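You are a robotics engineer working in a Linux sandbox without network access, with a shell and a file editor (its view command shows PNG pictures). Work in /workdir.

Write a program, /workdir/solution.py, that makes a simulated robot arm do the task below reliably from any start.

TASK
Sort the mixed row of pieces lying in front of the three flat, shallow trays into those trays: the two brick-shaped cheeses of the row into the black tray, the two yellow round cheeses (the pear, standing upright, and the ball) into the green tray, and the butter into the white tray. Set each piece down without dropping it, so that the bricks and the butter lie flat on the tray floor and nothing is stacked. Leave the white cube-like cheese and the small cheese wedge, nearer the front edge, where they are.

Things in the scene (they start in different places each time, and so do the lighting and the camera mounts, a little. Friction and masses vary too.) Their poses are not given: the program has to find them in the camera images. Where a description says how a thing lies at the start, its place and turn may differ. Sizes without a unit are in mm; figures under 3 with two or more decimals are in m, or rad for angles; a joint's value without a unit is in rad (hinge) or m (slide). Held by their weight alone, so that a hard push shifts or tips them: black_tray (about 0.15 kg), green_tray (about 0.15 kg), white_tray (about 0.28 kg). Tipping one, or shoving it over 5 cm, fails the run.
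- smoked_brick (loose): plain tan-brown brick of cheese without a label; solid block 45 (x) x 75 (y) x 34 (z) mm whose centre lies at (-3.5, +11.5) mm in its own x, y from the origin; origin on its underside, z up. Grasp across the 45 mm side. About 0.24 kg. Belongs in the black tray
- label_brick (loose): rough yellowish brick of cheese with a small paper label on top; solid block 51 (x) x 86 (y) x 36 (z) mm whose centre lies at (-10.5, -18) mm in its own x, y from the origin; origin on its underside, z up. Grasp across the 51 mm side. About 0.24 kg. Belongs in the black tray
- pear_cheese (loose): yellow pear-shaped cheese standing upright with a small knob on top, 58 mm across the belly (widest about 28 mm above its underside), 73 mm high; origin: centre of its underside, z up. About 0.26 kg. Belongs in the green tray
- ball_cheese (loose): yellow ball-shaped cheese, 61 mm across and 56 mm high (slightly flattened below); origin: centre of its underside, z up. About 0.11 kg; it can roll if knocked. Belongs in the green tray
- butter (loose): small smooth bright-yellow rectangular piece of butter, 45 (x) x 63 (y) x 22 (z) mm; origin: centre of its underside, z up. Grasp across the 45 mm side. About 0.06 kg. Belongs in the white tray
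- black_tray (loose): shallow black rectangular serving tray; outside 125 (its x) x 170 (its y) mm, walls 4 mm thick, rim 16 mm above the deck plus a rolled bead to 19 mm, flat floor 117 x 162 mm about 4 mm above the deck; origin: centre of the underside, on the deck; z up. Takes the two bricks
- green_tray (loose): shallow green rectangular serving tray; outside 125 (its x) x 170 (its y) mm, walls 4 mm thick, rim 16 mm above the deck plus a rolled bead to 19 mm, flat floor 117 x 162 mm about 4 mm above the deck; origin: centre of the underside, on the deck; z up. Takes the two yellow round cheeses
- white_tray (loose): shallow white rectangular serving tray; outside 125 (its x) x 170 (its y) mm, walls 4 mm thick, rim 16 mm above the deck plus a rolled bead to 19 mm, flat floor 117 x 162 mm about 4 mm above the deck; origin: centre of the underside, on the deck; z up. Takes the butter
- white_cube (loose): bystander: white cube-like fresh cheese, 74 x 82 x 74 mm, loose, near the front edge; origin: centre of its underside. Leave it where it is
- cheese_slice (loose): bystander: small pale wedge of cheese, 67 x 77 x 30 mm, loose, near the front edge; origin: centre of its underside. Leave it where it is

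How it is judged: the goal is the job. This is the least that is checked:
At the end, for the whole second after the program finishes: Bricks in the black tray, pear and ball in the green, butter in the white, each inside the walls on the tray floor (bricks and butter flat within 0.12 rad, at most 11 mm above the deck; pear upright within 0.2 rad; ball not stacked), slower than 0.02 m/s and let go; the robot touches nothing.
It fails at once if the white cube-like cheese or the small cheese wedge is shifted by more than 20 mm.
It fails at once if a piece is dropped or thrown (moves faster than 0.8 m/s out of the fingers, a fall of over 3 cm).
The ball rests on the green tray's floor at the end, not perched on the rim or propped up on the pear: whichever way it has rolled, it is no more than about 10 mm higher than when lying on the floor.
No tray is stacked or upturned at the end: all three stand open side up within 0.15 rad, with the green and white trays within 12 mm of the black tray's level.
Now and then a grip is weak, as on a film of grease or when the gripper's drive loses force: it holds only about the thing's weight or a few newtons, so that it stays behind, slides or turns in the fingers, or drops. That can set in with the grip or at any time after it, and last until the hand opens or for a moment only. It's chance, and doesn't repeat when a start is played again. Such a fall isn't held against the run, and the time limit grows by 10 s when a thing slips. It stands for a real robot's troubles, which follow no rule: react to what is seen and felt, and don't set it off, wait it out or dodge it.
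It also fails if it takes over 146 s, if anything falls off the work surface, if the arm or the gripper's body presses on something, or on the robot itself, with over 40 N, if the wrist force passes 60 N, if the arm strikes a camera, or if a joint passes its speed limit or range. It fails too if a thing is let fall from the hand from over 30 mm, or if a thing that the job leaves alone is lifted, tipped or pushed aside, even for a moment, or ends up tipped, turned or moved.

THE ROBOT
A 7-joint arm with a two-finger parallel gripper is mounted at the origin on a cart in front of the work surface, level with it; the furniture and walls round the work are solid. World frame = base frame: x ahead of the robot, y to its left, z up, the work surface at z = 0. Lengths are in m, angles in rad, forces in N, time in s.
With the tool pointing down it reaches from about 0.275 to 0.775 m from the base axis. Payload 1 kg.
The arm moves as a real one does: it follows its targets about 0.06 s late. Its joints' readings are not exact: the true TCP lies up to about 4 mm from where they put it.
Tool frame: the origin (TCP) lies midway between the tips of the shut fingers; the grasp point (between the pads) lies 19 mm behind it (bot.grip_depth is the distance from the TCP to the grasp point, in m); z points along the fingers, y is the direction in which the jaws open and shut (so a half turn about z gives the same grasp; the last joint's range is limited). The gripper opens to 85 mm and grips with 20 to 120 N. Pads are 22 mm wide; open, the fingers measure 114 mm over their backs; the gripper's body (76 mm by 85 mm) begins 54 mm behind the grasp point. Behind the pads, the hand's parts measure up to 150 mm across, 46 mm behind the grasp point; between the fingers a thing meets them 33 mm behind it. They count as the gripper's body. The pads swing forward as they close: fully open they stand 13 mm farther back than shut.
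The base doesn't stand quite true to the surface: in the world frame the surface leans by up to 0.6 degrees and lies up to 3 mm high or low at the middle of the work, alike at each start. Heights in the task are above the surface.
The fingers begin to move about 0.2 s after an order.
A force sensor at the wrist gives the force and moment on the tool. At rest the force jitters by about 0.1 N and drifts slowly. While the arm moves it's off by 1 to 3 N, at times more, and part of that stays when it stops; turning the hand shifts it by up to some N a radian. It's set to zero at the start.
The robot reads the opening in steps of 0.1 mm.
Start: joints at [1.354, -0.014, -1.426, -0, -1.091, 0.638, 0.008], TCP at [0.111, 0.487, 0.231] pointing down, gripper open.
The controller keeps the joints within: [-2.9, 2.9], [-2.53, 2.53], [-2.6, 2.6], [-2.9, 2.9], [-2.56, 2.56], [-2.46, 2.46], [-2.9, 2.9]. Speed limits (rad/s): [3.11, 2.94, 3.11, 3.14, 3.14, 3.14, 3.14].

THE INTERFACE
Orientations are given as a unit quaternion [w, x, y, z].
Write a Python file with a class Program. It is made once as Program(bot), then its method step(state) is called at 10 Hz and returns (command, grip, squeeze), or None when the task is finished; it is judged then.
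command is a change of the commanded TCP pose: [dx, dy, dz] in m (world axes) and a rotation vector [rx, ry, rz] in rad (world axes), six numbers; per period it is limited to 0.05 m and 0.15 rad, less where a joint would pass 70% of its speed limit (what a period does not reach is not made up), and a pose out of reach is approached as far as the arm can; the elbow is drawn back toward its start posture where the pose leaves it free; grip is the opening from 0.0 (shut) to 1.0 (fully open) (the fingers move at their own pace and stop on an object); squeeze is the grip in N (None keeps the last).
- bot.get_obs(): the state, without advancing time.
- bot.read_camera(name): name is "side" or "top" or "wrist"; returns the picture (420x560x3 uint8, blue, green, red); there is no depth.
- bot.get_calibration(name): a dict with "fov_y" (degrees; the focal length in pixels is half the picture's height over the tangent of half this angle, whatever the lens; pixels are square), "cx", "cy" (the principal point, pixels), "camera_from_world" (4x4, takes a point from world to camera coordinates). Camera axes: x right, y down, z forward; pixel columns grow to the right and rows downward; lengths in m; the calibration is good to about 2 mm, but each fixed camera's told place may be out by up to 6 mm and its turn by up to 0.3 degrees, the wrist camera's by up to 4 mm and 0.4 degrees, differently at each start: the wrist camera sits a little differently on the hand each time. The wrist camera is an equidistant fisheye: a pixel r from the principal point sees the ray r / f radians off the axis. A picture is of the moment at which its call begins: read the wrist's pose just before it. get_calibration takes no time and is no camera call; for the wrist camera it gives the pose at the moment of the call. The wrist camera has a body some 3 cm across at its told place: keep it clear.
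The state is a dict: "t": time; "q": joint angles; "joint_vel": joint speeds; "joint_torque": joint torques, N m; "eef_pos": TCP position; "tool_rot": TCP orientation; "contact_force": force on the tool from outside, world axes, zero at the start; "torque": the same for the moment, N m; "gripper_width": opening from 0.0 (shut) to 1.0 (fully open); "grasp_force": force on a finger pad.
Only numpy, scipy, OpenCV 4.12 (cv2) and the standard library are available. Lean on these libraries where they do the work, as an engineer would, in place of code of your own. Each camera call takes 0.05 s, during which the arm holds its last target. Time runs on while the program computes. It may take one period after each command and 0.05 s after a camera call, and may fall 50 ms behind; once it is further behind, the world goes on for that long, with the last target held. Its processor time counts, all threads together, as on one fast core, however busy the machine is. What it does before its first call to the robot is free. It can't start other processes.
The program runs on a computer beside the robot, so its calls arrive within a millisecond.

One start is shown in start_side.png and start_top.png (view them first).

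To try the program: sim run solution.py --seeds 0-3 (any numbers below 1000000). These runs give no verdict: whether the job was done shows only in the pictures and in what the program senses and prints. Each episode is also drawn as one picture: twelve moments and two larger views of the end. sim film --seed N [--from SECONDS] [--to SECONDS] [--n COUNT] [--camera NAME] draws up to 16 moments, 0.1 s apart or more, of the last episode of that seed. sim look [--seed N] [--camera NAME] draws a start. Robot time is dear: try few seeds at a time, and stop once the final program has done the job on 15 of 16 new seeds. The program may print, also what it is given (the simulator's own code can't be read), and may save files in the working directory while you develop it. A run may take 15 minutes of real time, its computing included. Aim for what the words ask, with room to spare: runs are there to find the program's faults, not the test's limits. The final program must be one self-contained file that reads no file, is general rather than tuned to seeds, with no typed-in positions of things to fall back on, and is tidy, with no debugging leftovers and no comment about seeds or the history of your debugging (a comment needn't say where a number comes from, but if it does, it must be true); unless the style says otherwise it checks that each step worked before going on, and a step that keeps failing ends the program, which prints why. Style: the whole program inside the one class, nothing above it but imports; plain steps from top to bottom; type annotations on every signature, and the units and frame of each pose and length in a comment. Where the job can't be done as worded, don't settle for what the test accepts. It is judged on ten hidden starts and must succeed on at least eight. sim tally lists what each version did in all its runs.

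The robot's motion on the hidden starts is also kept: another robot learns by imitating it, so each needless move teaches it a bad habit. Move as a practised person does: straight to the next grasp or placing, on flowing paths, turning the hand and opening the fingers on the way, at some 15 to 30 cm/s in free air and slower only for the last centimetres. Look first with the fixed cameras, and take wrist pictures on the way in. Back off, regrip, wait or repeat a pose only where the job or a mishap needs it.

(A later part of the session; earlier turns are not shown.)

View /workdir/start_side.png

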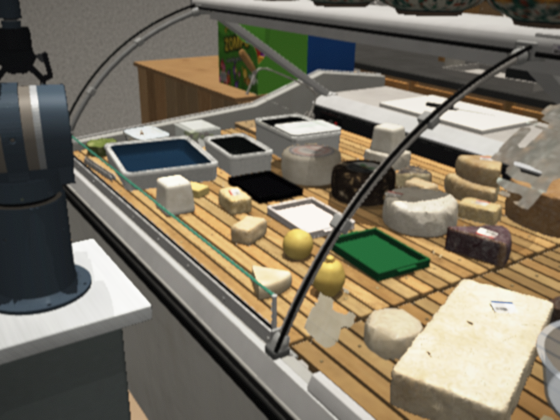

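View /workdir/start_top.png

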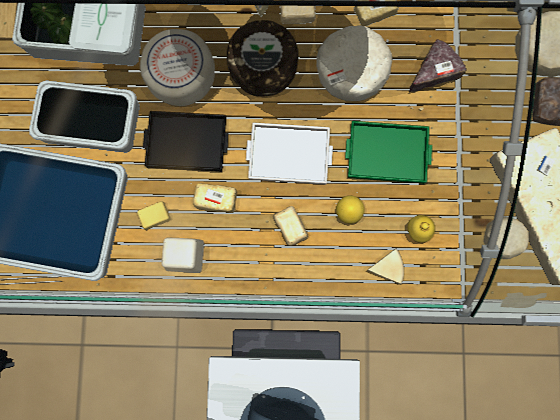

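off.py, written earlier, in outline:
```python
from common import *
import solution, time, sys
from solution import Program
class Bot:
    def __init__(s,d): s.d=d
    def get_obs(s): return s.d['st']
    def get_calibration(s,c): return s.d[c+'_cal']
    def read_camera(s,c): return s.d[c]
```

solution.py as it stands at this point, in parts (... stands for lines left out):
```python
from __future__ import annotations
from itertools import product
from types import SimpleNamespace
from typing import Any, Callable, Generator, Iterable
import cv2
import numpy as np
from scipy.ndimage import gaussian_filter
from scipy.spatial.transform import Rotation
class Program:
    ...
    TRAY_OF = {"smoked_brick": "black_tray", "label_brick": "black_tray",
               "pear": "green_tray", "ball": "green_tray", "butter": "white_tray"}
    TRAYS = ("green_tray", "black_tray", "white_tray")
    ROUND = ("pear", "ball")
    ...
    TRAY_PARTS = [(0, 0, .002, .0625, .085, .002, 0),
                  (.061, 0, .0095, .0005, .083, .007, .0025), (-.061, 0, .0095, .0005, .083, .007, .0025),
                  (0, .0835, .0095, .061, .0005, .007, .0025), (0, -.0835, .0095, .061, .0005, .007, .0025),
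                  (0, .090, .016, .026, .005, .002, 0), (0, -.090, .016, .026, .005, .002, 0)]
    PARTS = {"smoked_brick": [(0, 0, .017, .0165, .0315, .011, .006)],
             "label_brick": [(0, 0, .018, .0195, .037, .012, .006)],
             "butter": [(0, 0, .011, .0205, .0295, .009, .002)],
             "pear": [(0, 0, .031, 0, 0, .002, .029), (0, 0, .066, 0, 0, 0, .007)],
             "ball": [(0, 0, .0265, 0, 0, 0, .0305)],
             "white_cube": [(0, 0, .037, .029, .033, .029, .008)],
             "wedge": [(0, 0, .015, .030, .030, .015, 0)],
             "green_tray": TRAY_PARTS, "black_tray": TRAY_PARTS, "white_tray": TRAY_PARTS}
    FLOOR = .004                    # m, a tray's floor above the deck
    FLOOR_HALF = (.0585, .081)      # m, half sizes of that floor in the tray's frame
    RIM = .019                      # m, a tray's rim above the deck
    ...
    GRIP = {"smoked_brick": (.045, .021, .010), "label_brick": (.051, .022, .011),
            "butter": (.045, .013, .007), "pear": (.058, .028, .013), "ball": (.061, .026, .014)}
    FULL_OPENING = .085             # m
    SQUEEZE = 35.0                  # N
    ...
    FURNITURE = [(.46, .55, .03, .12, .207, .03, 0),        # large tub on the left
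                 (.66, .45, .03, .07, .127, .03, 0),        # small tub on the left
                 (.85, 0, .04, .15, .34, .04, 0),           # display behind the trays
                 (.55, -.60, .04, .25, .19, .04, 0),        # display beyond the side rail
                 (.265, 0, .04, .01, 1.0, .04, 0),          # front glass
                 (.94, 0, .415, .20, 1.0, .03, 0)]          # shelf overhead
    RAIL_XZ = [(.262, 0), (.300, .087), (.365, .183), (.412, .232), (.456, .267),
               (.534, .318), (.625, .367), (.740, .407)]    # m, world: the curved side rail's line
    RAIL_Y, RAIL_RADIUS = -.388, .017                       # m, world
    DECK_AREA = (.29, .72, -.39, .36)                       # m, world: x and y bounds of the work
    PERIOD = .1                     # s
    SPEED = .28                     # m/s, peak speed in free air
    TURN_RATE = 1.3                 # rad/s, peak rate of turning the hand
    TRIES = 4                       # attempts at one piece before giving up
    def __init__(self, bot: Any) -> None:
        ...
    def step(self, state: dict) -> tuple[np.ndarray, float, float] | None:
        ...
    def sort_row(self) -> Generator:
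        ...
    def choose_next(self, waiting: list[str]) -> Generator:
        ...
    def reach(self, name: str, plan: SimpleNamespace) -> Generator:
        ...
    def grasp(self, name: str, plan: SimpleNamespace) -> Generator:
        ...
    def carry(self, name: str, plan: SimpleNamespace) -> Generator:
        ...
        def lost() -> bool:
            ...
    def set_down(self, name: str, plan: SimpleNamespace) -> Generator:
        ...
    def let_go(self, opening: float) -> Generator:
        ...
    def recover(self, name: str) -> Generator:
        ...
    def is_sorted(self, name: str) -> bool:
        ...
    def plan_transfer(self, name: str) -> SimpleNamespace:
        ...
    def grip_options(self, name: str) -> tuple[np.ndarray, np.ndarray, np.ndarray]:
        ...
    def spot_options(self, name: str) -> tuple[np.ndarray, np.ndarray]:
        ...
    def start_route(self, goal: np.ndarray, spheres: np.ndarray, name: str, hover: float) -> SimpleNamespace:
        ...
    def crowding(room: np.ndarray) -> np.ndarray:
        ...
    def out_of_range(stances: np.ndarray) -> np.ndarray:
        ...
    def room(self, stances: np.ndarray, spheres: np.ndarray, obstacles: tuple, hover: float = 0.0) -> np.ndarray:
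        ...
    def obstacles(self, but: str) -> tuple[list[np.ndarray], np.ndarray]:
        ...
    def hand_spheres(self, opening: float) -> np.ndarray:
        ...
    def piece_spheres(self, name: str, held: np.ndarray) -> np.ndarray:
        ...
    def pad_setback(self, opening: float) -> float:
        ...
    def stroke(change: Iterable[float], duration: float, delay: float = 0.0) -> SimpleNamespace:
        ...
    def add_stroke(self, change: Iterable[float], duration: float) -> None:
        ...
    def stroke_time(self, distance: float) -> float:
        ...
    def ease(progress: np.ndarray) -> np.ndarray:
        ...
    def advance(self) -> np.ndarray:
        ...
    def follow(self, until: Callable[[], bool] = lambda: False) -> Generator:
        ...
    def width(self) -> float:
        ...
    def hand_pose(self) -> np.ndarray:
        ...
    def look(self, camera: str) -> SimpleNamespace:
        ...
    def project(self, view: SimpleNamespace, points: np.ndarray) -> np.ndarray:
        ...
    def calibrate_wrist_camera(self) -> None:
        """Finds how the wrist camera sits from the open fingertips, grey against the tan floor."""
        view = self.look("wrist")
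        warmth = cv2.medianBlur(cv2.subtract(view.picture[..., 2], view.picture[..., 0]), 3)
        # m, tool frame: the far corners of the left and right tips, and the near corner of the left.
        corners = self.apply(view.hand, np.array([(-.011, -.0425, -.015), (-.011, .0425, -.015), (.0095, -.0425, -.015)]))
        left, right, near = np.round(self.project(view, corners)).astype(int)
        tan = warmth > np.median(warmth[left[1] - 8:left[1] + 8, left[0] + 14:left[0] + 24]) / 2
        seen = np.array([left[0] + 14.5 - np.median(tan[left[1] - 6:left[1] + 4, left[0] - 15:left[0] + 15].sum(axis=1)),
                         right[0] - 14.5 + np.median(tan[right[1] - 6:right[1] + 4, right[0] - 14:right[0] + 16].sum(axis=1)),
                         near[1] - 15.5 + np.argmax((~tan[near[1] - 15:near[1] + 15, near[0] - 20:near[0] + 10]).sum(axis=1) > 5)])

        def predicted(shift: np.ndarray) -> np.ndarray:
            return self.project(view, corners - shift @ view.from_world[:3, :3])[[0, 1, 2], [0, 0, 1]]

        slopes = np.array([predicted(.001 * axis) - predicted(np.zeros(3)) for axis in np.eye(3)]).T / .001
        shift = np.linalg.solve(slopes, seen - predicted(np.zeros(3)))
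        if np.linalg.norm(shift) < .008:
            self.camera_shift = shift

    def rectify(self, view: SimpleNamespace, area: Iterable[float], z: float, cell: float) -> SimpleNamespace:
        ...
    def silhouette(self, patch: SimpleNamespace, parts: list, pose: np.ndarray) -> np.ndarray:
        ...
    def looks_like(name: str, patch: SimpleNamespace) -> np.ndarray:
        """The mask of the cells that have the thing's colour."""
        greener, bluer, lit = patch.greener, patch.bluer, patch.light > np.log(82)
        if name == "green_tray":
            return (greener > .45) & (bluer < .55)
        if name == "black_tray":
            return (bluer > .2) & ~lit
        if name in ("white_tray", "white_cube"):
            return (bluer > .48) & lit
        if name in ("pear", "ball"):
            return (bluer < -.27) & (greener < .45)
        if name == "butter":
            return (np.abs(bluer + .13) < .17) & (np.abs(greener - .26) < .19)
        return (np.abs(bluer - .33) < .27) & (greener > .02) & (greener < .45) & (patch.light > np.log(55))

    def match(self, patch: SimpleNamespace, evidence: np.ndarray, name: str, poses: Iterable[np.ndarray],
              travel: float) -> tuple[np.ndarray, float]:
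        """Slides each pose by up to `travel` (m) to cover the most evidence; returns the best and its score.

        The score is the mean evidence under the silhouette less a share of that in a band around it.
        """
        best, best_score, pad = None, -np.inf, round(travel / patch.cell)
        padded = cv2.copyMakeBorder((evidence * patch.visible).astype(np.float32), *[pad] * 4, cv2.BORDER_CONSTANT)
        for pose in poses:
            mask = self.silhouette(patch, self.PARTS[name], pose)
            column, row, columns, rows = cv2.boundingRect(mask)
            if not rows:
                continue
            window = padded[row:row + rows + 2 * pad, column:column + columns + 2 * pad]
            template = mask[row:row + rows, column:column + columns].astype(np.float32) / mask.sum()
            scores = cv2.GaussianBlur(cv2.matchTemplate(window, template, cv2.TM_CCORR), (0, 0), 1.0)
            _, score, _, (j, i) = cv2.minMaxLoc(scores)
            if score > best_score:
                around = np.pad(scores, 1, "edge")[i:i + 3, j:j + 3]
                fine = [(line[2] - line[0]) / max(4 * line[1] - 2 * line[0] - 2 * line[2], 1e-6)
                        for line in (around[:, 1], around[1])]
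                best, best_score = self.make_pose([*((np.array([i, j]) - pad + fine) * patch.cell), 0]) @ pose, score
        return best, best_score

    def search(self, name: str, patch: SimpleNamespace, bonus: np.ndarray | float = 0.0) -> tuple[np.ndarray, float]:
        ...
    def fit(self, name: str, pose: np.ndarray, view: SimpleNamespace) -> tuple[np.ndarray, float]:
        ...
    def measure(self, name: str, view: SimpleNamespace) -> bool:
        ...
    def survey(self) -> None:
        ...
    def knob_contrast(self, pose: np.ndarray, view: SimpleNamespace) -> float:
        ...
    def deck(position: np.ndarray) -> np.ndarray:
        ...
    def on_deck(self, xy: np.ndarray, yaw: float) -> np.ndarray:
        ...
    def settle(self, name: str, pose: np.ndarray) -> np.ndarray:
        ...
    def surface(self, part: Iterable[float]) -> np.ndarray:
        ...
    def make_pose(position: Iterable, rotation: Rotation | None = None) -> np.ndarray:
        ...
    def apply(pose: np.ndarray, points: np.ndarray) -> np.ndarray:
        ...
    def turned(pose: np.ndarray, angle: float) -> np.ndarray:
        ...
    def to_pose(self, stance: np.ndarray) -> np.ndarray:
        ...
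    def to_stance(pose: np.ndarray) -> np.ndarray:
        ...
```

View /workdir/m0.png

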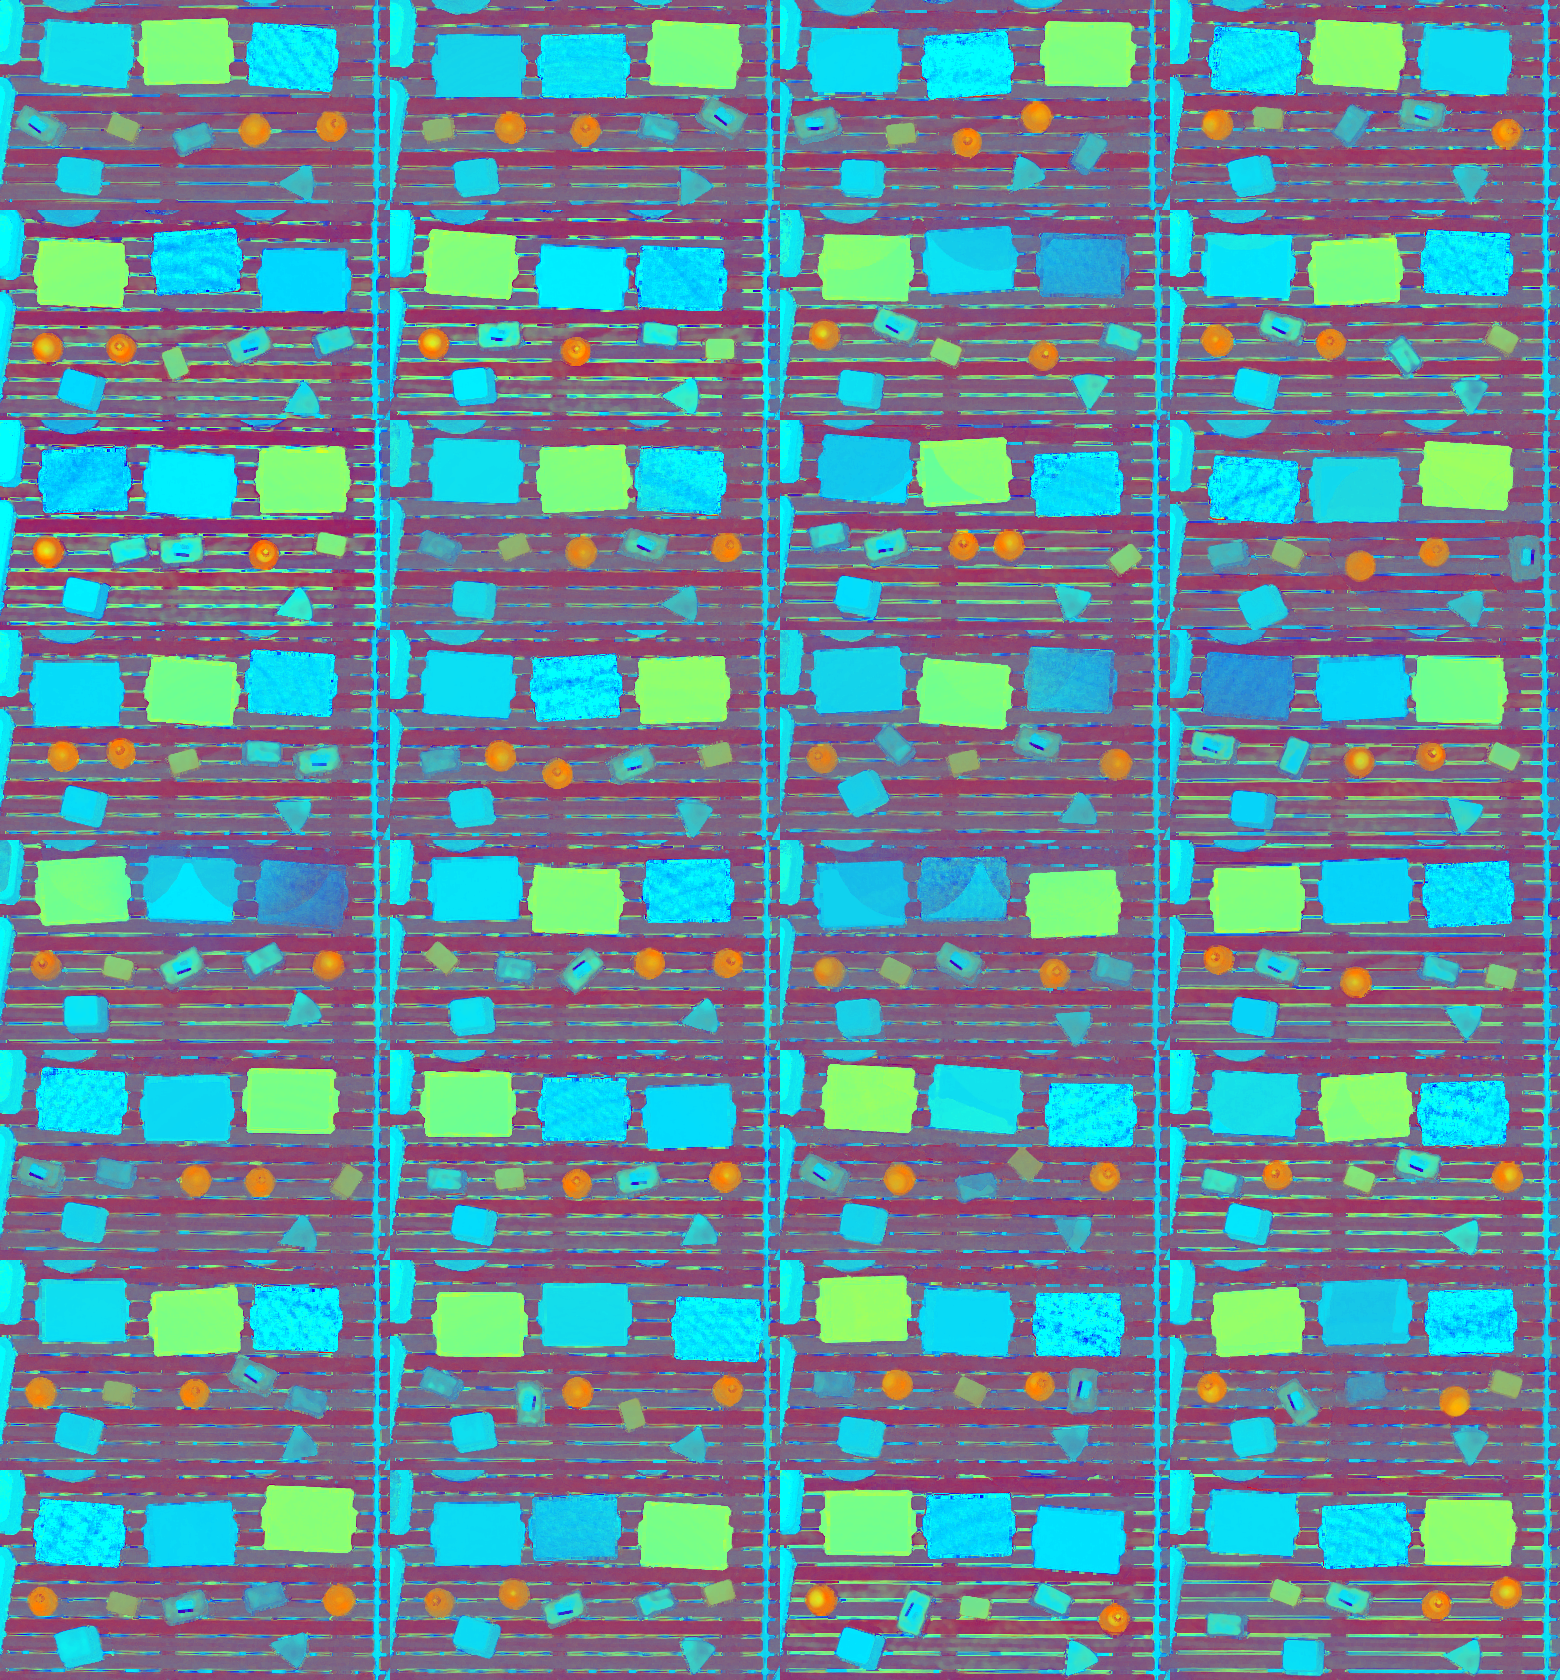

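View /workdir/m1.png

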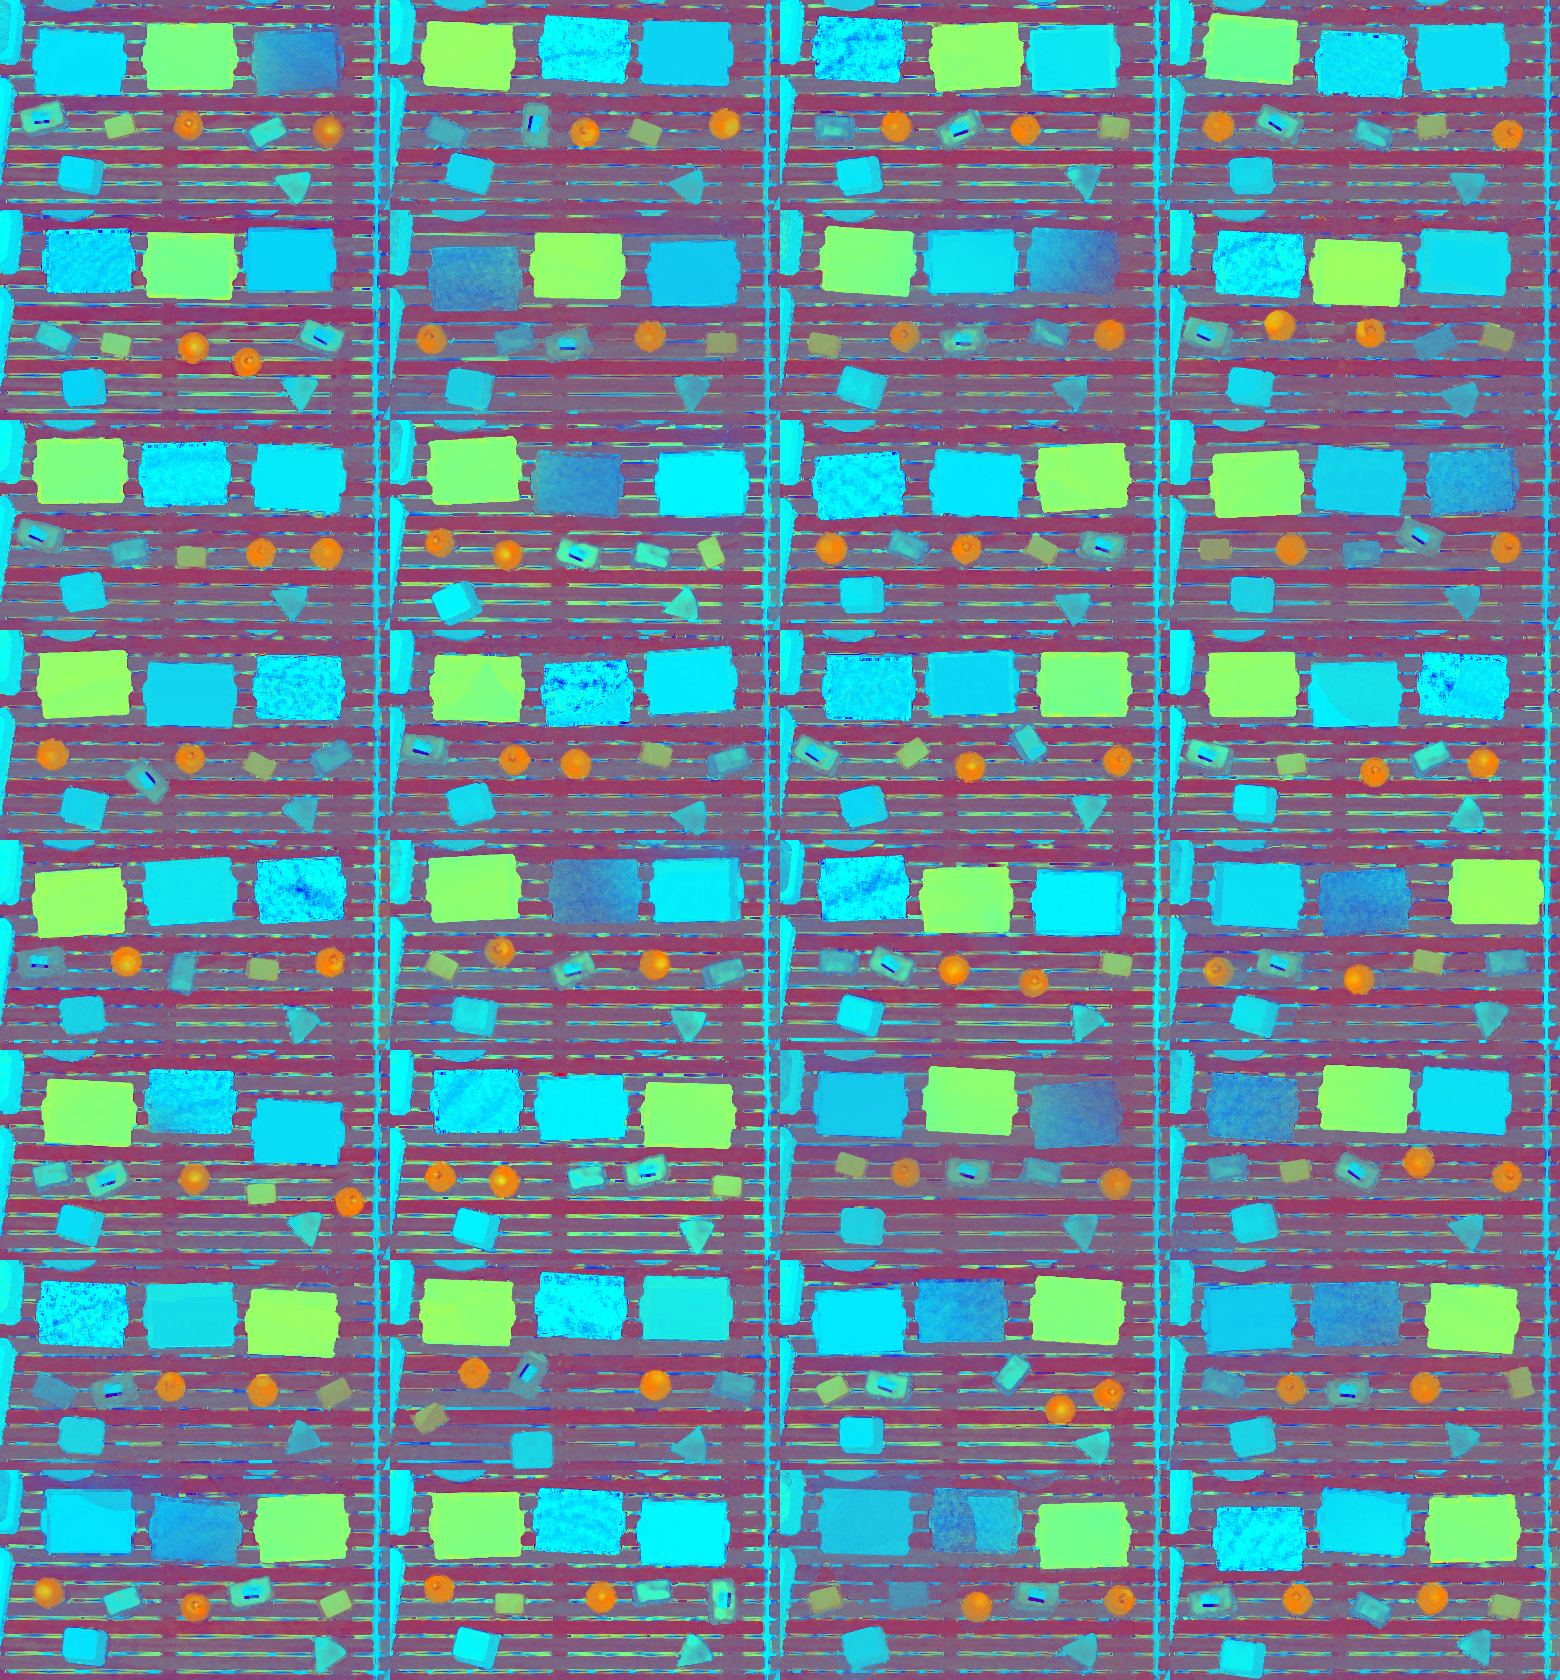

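```bash
cd /workdir; python3 - <<'E'
s=open('solution.py').read()
s=s.replace("columns].astype(np.float32) / mask.sum()","columns].astype(np.float32) / int(mask.sum())")
s=s.replace("return (bluer > .2) & ~lit","return ((bluer > .2) & ~lit) | (patch.light < np.log(62))")
s=s.replace("[(-.011, -.0425, -.015), (-.011, .0425, -.015), (.0095, -.0425, -.015)]","[(-.011, -.043, -.015), (-.011, .043, -.015), (.0095, -.043, -.015)]")
open('solution.py','w').write(s)
E
OMP_NUM_THREADS=1 python3 off.py | tail -65
```

```text
[-0.758 -2.803  0.128]
[ 0.12  -0.671  1.763]
[ 2.785 -1.931  0.534]
[-0.299 -2.572 -1.246]
[ 0.058  1.17  -1.445]
[-0.699  3.627  1.747]
[-0.79  -1.487  2.252]
[ 1.304 -0.765  1.494]
[ 1.444 -0.839  1.068]
[ 2.719 -1.937 -2.317]
[-1.412 -0.178  1.425]
[-0.826 -2.796 -2.703]
[0.498 0.55  3.486]
[-0.664 -2.27   0.537]
[-1.912 -0.638  1.439]
[ 3.86  -0.11   3.193]
mean [ 0.339 -0.853  0.71 ]
0 0.71 [1.38 1.39 1.26 1.38 1.45 1.38 0.69 1.45 1.24 1.07] [0.97 0.96 0.98 0.92 0.83 1.   0.99 0.98 0.89] [0.087 0.001]
1 0.73 [1.36 1.41 1.39 1.37 1.39 1.39 0.71 1.59 1.14 1.08] [0.99 0.98 0.98 0.8  0.89 0.99 0.99 0.97 0.26] [0.086 0.001]
2 0.72 [1.43 1.39 1.43 1.42 1.39 1.35 0.76 1.45 1.16 1.03] [0.98 0.95 0.97 0.86 0.86 0.99 0.99 0.89 0.86] [0.097 0.001]
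3 0.77 [1.37 1.36 1.35 1.41 1.39 1.38 1.2  1.57 1.18 1.05] [0.98 0.96 0.95 0.87 0.9  0.99 0.99 0.98 0.87] [0.088 0.001]
4 0.70 [1.4  1.38 1.42 1.36 1.32 0.32 1.23 1.49 1.15 1.04] [0.97 0.95 0.98 0.89 0.91 0.99 0.99 0.3  0.85] [0.098 0.   ]
5 0.74 [1.39 1.42 1.35 1.38 1.38 0.59 1.26 1.52 1.26 1.11] [0.97 0.94 0.95 0.91 0.92 0.99 0.99 0.89 0.83] [0.104 0.   ]
6 0.73 [1.38 1.42 1.34 1.36 1.31 1.34 0.75 1.61 1.06 1.11] [0.97 0.96 0.98 0.4  0.89 0.99 0.99 0.96 0.84] [0.093 0.001]
7 0.77 [1.36 1.38 1.38 1.4  1.39 1.44 1.   1.64 1.09 1.1 ] [0.98 0.96 0.96 0.87 0.9  0.99 0.99 0.96 0.84] [0.096 0.   ]
8 0.72 [1.42 1.38 1.26 1.41 1.39 0.55 1.26 1.4  1.2  1.03] [0.98 0.95 0.95 0.85 0.92 0.99 0.99 0.9  0.83] [0.088 0.   ]
white_cube is not to be seen from the top camera
9 0.31 [1.36 1.37 1.36 1.29 1.44 1.36 0.28] [] [0.082 0.001]
10 0.74 [1.35 1.39 1.35 1.37 1.38 1.36 1.3  1.36 1.12 1.08] [0.98 0.95 0.95 0.93 0.87 0.99 0.99 0.97 0.9 ] [0.087 0.   ]
white_tray is not to be seen from the top camera
Traceback (most recent call last):
  File "/workdir/off.py", line 37, in <module>
    print(i,'%.2f'%(time.process_time()-t),np.round(sc,2),np.round(fs,2),np.array([p.knob_contrast(p.poses[n],v) for n in p.ROUND]))
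                                                                                                   ~~~~~~~^^^
KeyError: 'pear'
```

```bash
cd /workdir; sed -i 's/(bluer > .48) & lit/(bluer > .38) \& lit/; s/(np.abs(bluer + .13) < .17)/(np.abs(bluer + .08) < .2)/' solution.py; cat > st.py <<'E'
from off import *
D=load(); S={}
for i,(im,cal) in enumerate(tops()):
    p=Program(Bot({**D[0],'top':im,'top_cal':cal}))
    try: p.survey()
    except RuntimeError as e: print(i,e); continue
    v=p.look('top'); pt=p.rectify(v,p.DECK_AREA,.025,.002); allm=np.zeros(pt.visible.shape,'u1')
    F=np.dstack([pt.greener,pt.bluer,np.exp(pt.light)])
    for n,q in p.poses.items():
        m=p.silhouette(pt,p.PARTS[n],q); allm|=m; m=cv2.erode(m,np.ones((5,5)))>0
        S.setdefault(n,[]).append(np.percentile(F[m],[15,50,85],axis=0))
    m=cv2.dilate(allm,np.ones((5,5)))==0; m[:,:15]=0;m[:,-20:]=0
    S.setdefault('wood',[]).append(np.percentile(F[m],[3,50,97],axis=0))
np.set_printoptions(precision=2)
for n,a in S.items():
    a=np.array(a); print(n)
    for c,nm in enumerate('gbl'): print('  ',nm,'lo',np.sort(a[:,0,c])[[0,2]],'med',np.sort(a[:,1,c])[[0,2,len(a)//2,-3,-1]],'hi',np.sort(a[:,2,c])[[-3,-1]])
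E
OMP_NUM_THREADS=1 python3 st.py
```

```text
green_tray
   g lo [0.66 0.81] med [0.74 0.89 1.01 1.04 1.05] hi [1.04 1.05]
   b lo [-0.12 -0.11] med [-0.11 -0.09  0.    0.08  0.11] hi [0.11 0.13]
   l lo [58.85 66.69] med [ 61.87  68.37 118.51 144.75 152.17] hi [156.02 159.97]
black_tray
   g lo [0.04 0.06] med [0.08 0.09 0.24 0.27 0.29] hi [0.32 0.34]
   b lo [0.2  0.24] med [0.24 0.31 0.6  0.67 0.74] hi [0.72 0.78]
   l lo [10.75 11.88] med [11.88 15.64 32.3  58.85 68.37] hi [63.43 79.44]
white_tray
   g lo [0.17 0.18] med [0.18 0.19 0.23 0.26 0.27] hi [0.26 0.27]
   b lo [0.45 0.46] med [0.46 0.48 0.55 0.63 0.69] hi [0.63 0.69]
   l lo [124.59 156.02] med [127.74 159.97 238.65 250.89 250.89] hi [250.89 250.89]
ball
   g lo [0.06 0.06] med [0.06 0.07 0.08 0.09 0.1 ] hi [0.19 0.21]
   b lo [-0.53 -0.52] med [-0.48 -0.47 -0.42 -0.35 -0.33] hi [-0.3  -0.26]
   l lo [130.97 137.69] med [152.17 185.86 210.61 227.01 232.76] hi [238.65 244.69]
pear
   g lo [0.05 0.05] med [0.06 0.07 0.08 0.09 0.09] hi [0.14 0.15]
   b lo [-0.53 -0.53] med [-0.45 -0.44 -0.41 -0.32 -0.29] hi [-0.25 -0.18]
   l lo [107.23 118.51] med [137.69 159.97 200.34 221.41 221.41] hi [232.76 238.65]
butter
   g lo [0.1  0.11] med [0.11 0.11 0.16 0.24 0.27] hi [0.25 0.27]
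   b lo [-0.1  -0.09] med [-0.08 -0.07 -0.04  0.06  0.07] hi [0.08 0.09]
   l lo [155.64 176.8 ] med [159.97 181.27 232.76 244.69 244.69] hi [244.69 244.69]
white_cube
   g lo [0.15 0.17] med [0.19 0.2  0.22 0.26 0.27] hi [0.26 0.27]
   b lo [0.39 0.41] med [0.44 0.46 0.51 0.61 0.64] hi [0.63 0.69]
   l lo [94.63 99.48] med [134.29 176.8  238.65 244.69 244.69] hi [250.89 250.89]
label_brick
   g lo [0.04 0.09] med [0.1  0.11 0.16 0.25 0.27] hi [0.26 0.27]
   b lo [0.08 0.11] med [0.15 0.16 0.21 0.34 0.41] hi [0.53 0.57]
   l lo [107.23 148.41] med [159.97 176.8  232.76 244.69 244.69] hi [250.89 250.89]
smoked_brick
   g lo [-0.03  0.04] med [0.09 0.1  0.16 0.25 0.27] hi [0.26 0.27]
   b lo [-0.09  0.07] med [0.23 0.24 0.29 0.39 0.41] hi [0.51 0.53]
   l lo [115.58 127.74] med [118.51 181.27 232.76 238.65 244.69] hi [250.89 250.89]
wedge
   g lo [0.01 0.03] med [0.04 0.12 0.16 0.24 0.26] hi [0.26 0.27]
   b lo [0.04 0.07] med [0.11 0.26 0.31 0.38 0.39] hi [0.46 0.46]
   l lo [102.   137.69] med [115.58 185.86 232.76 238.65 238.65] hi [238.65 244.69]
wood
   g lo [-0.07 -0.06] med [0.   0.   0.01 0.01 0.02] hi [0.18 0.18]
   b lo [-0.13 -0.12] med [0.   0.   0.01 0.01 0.02] hi [0.48 0.54]
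   l lo [90.02 97.03] med [148.41 159.97 190.57 210.61 215.94] hi [232.76 232.76]
```

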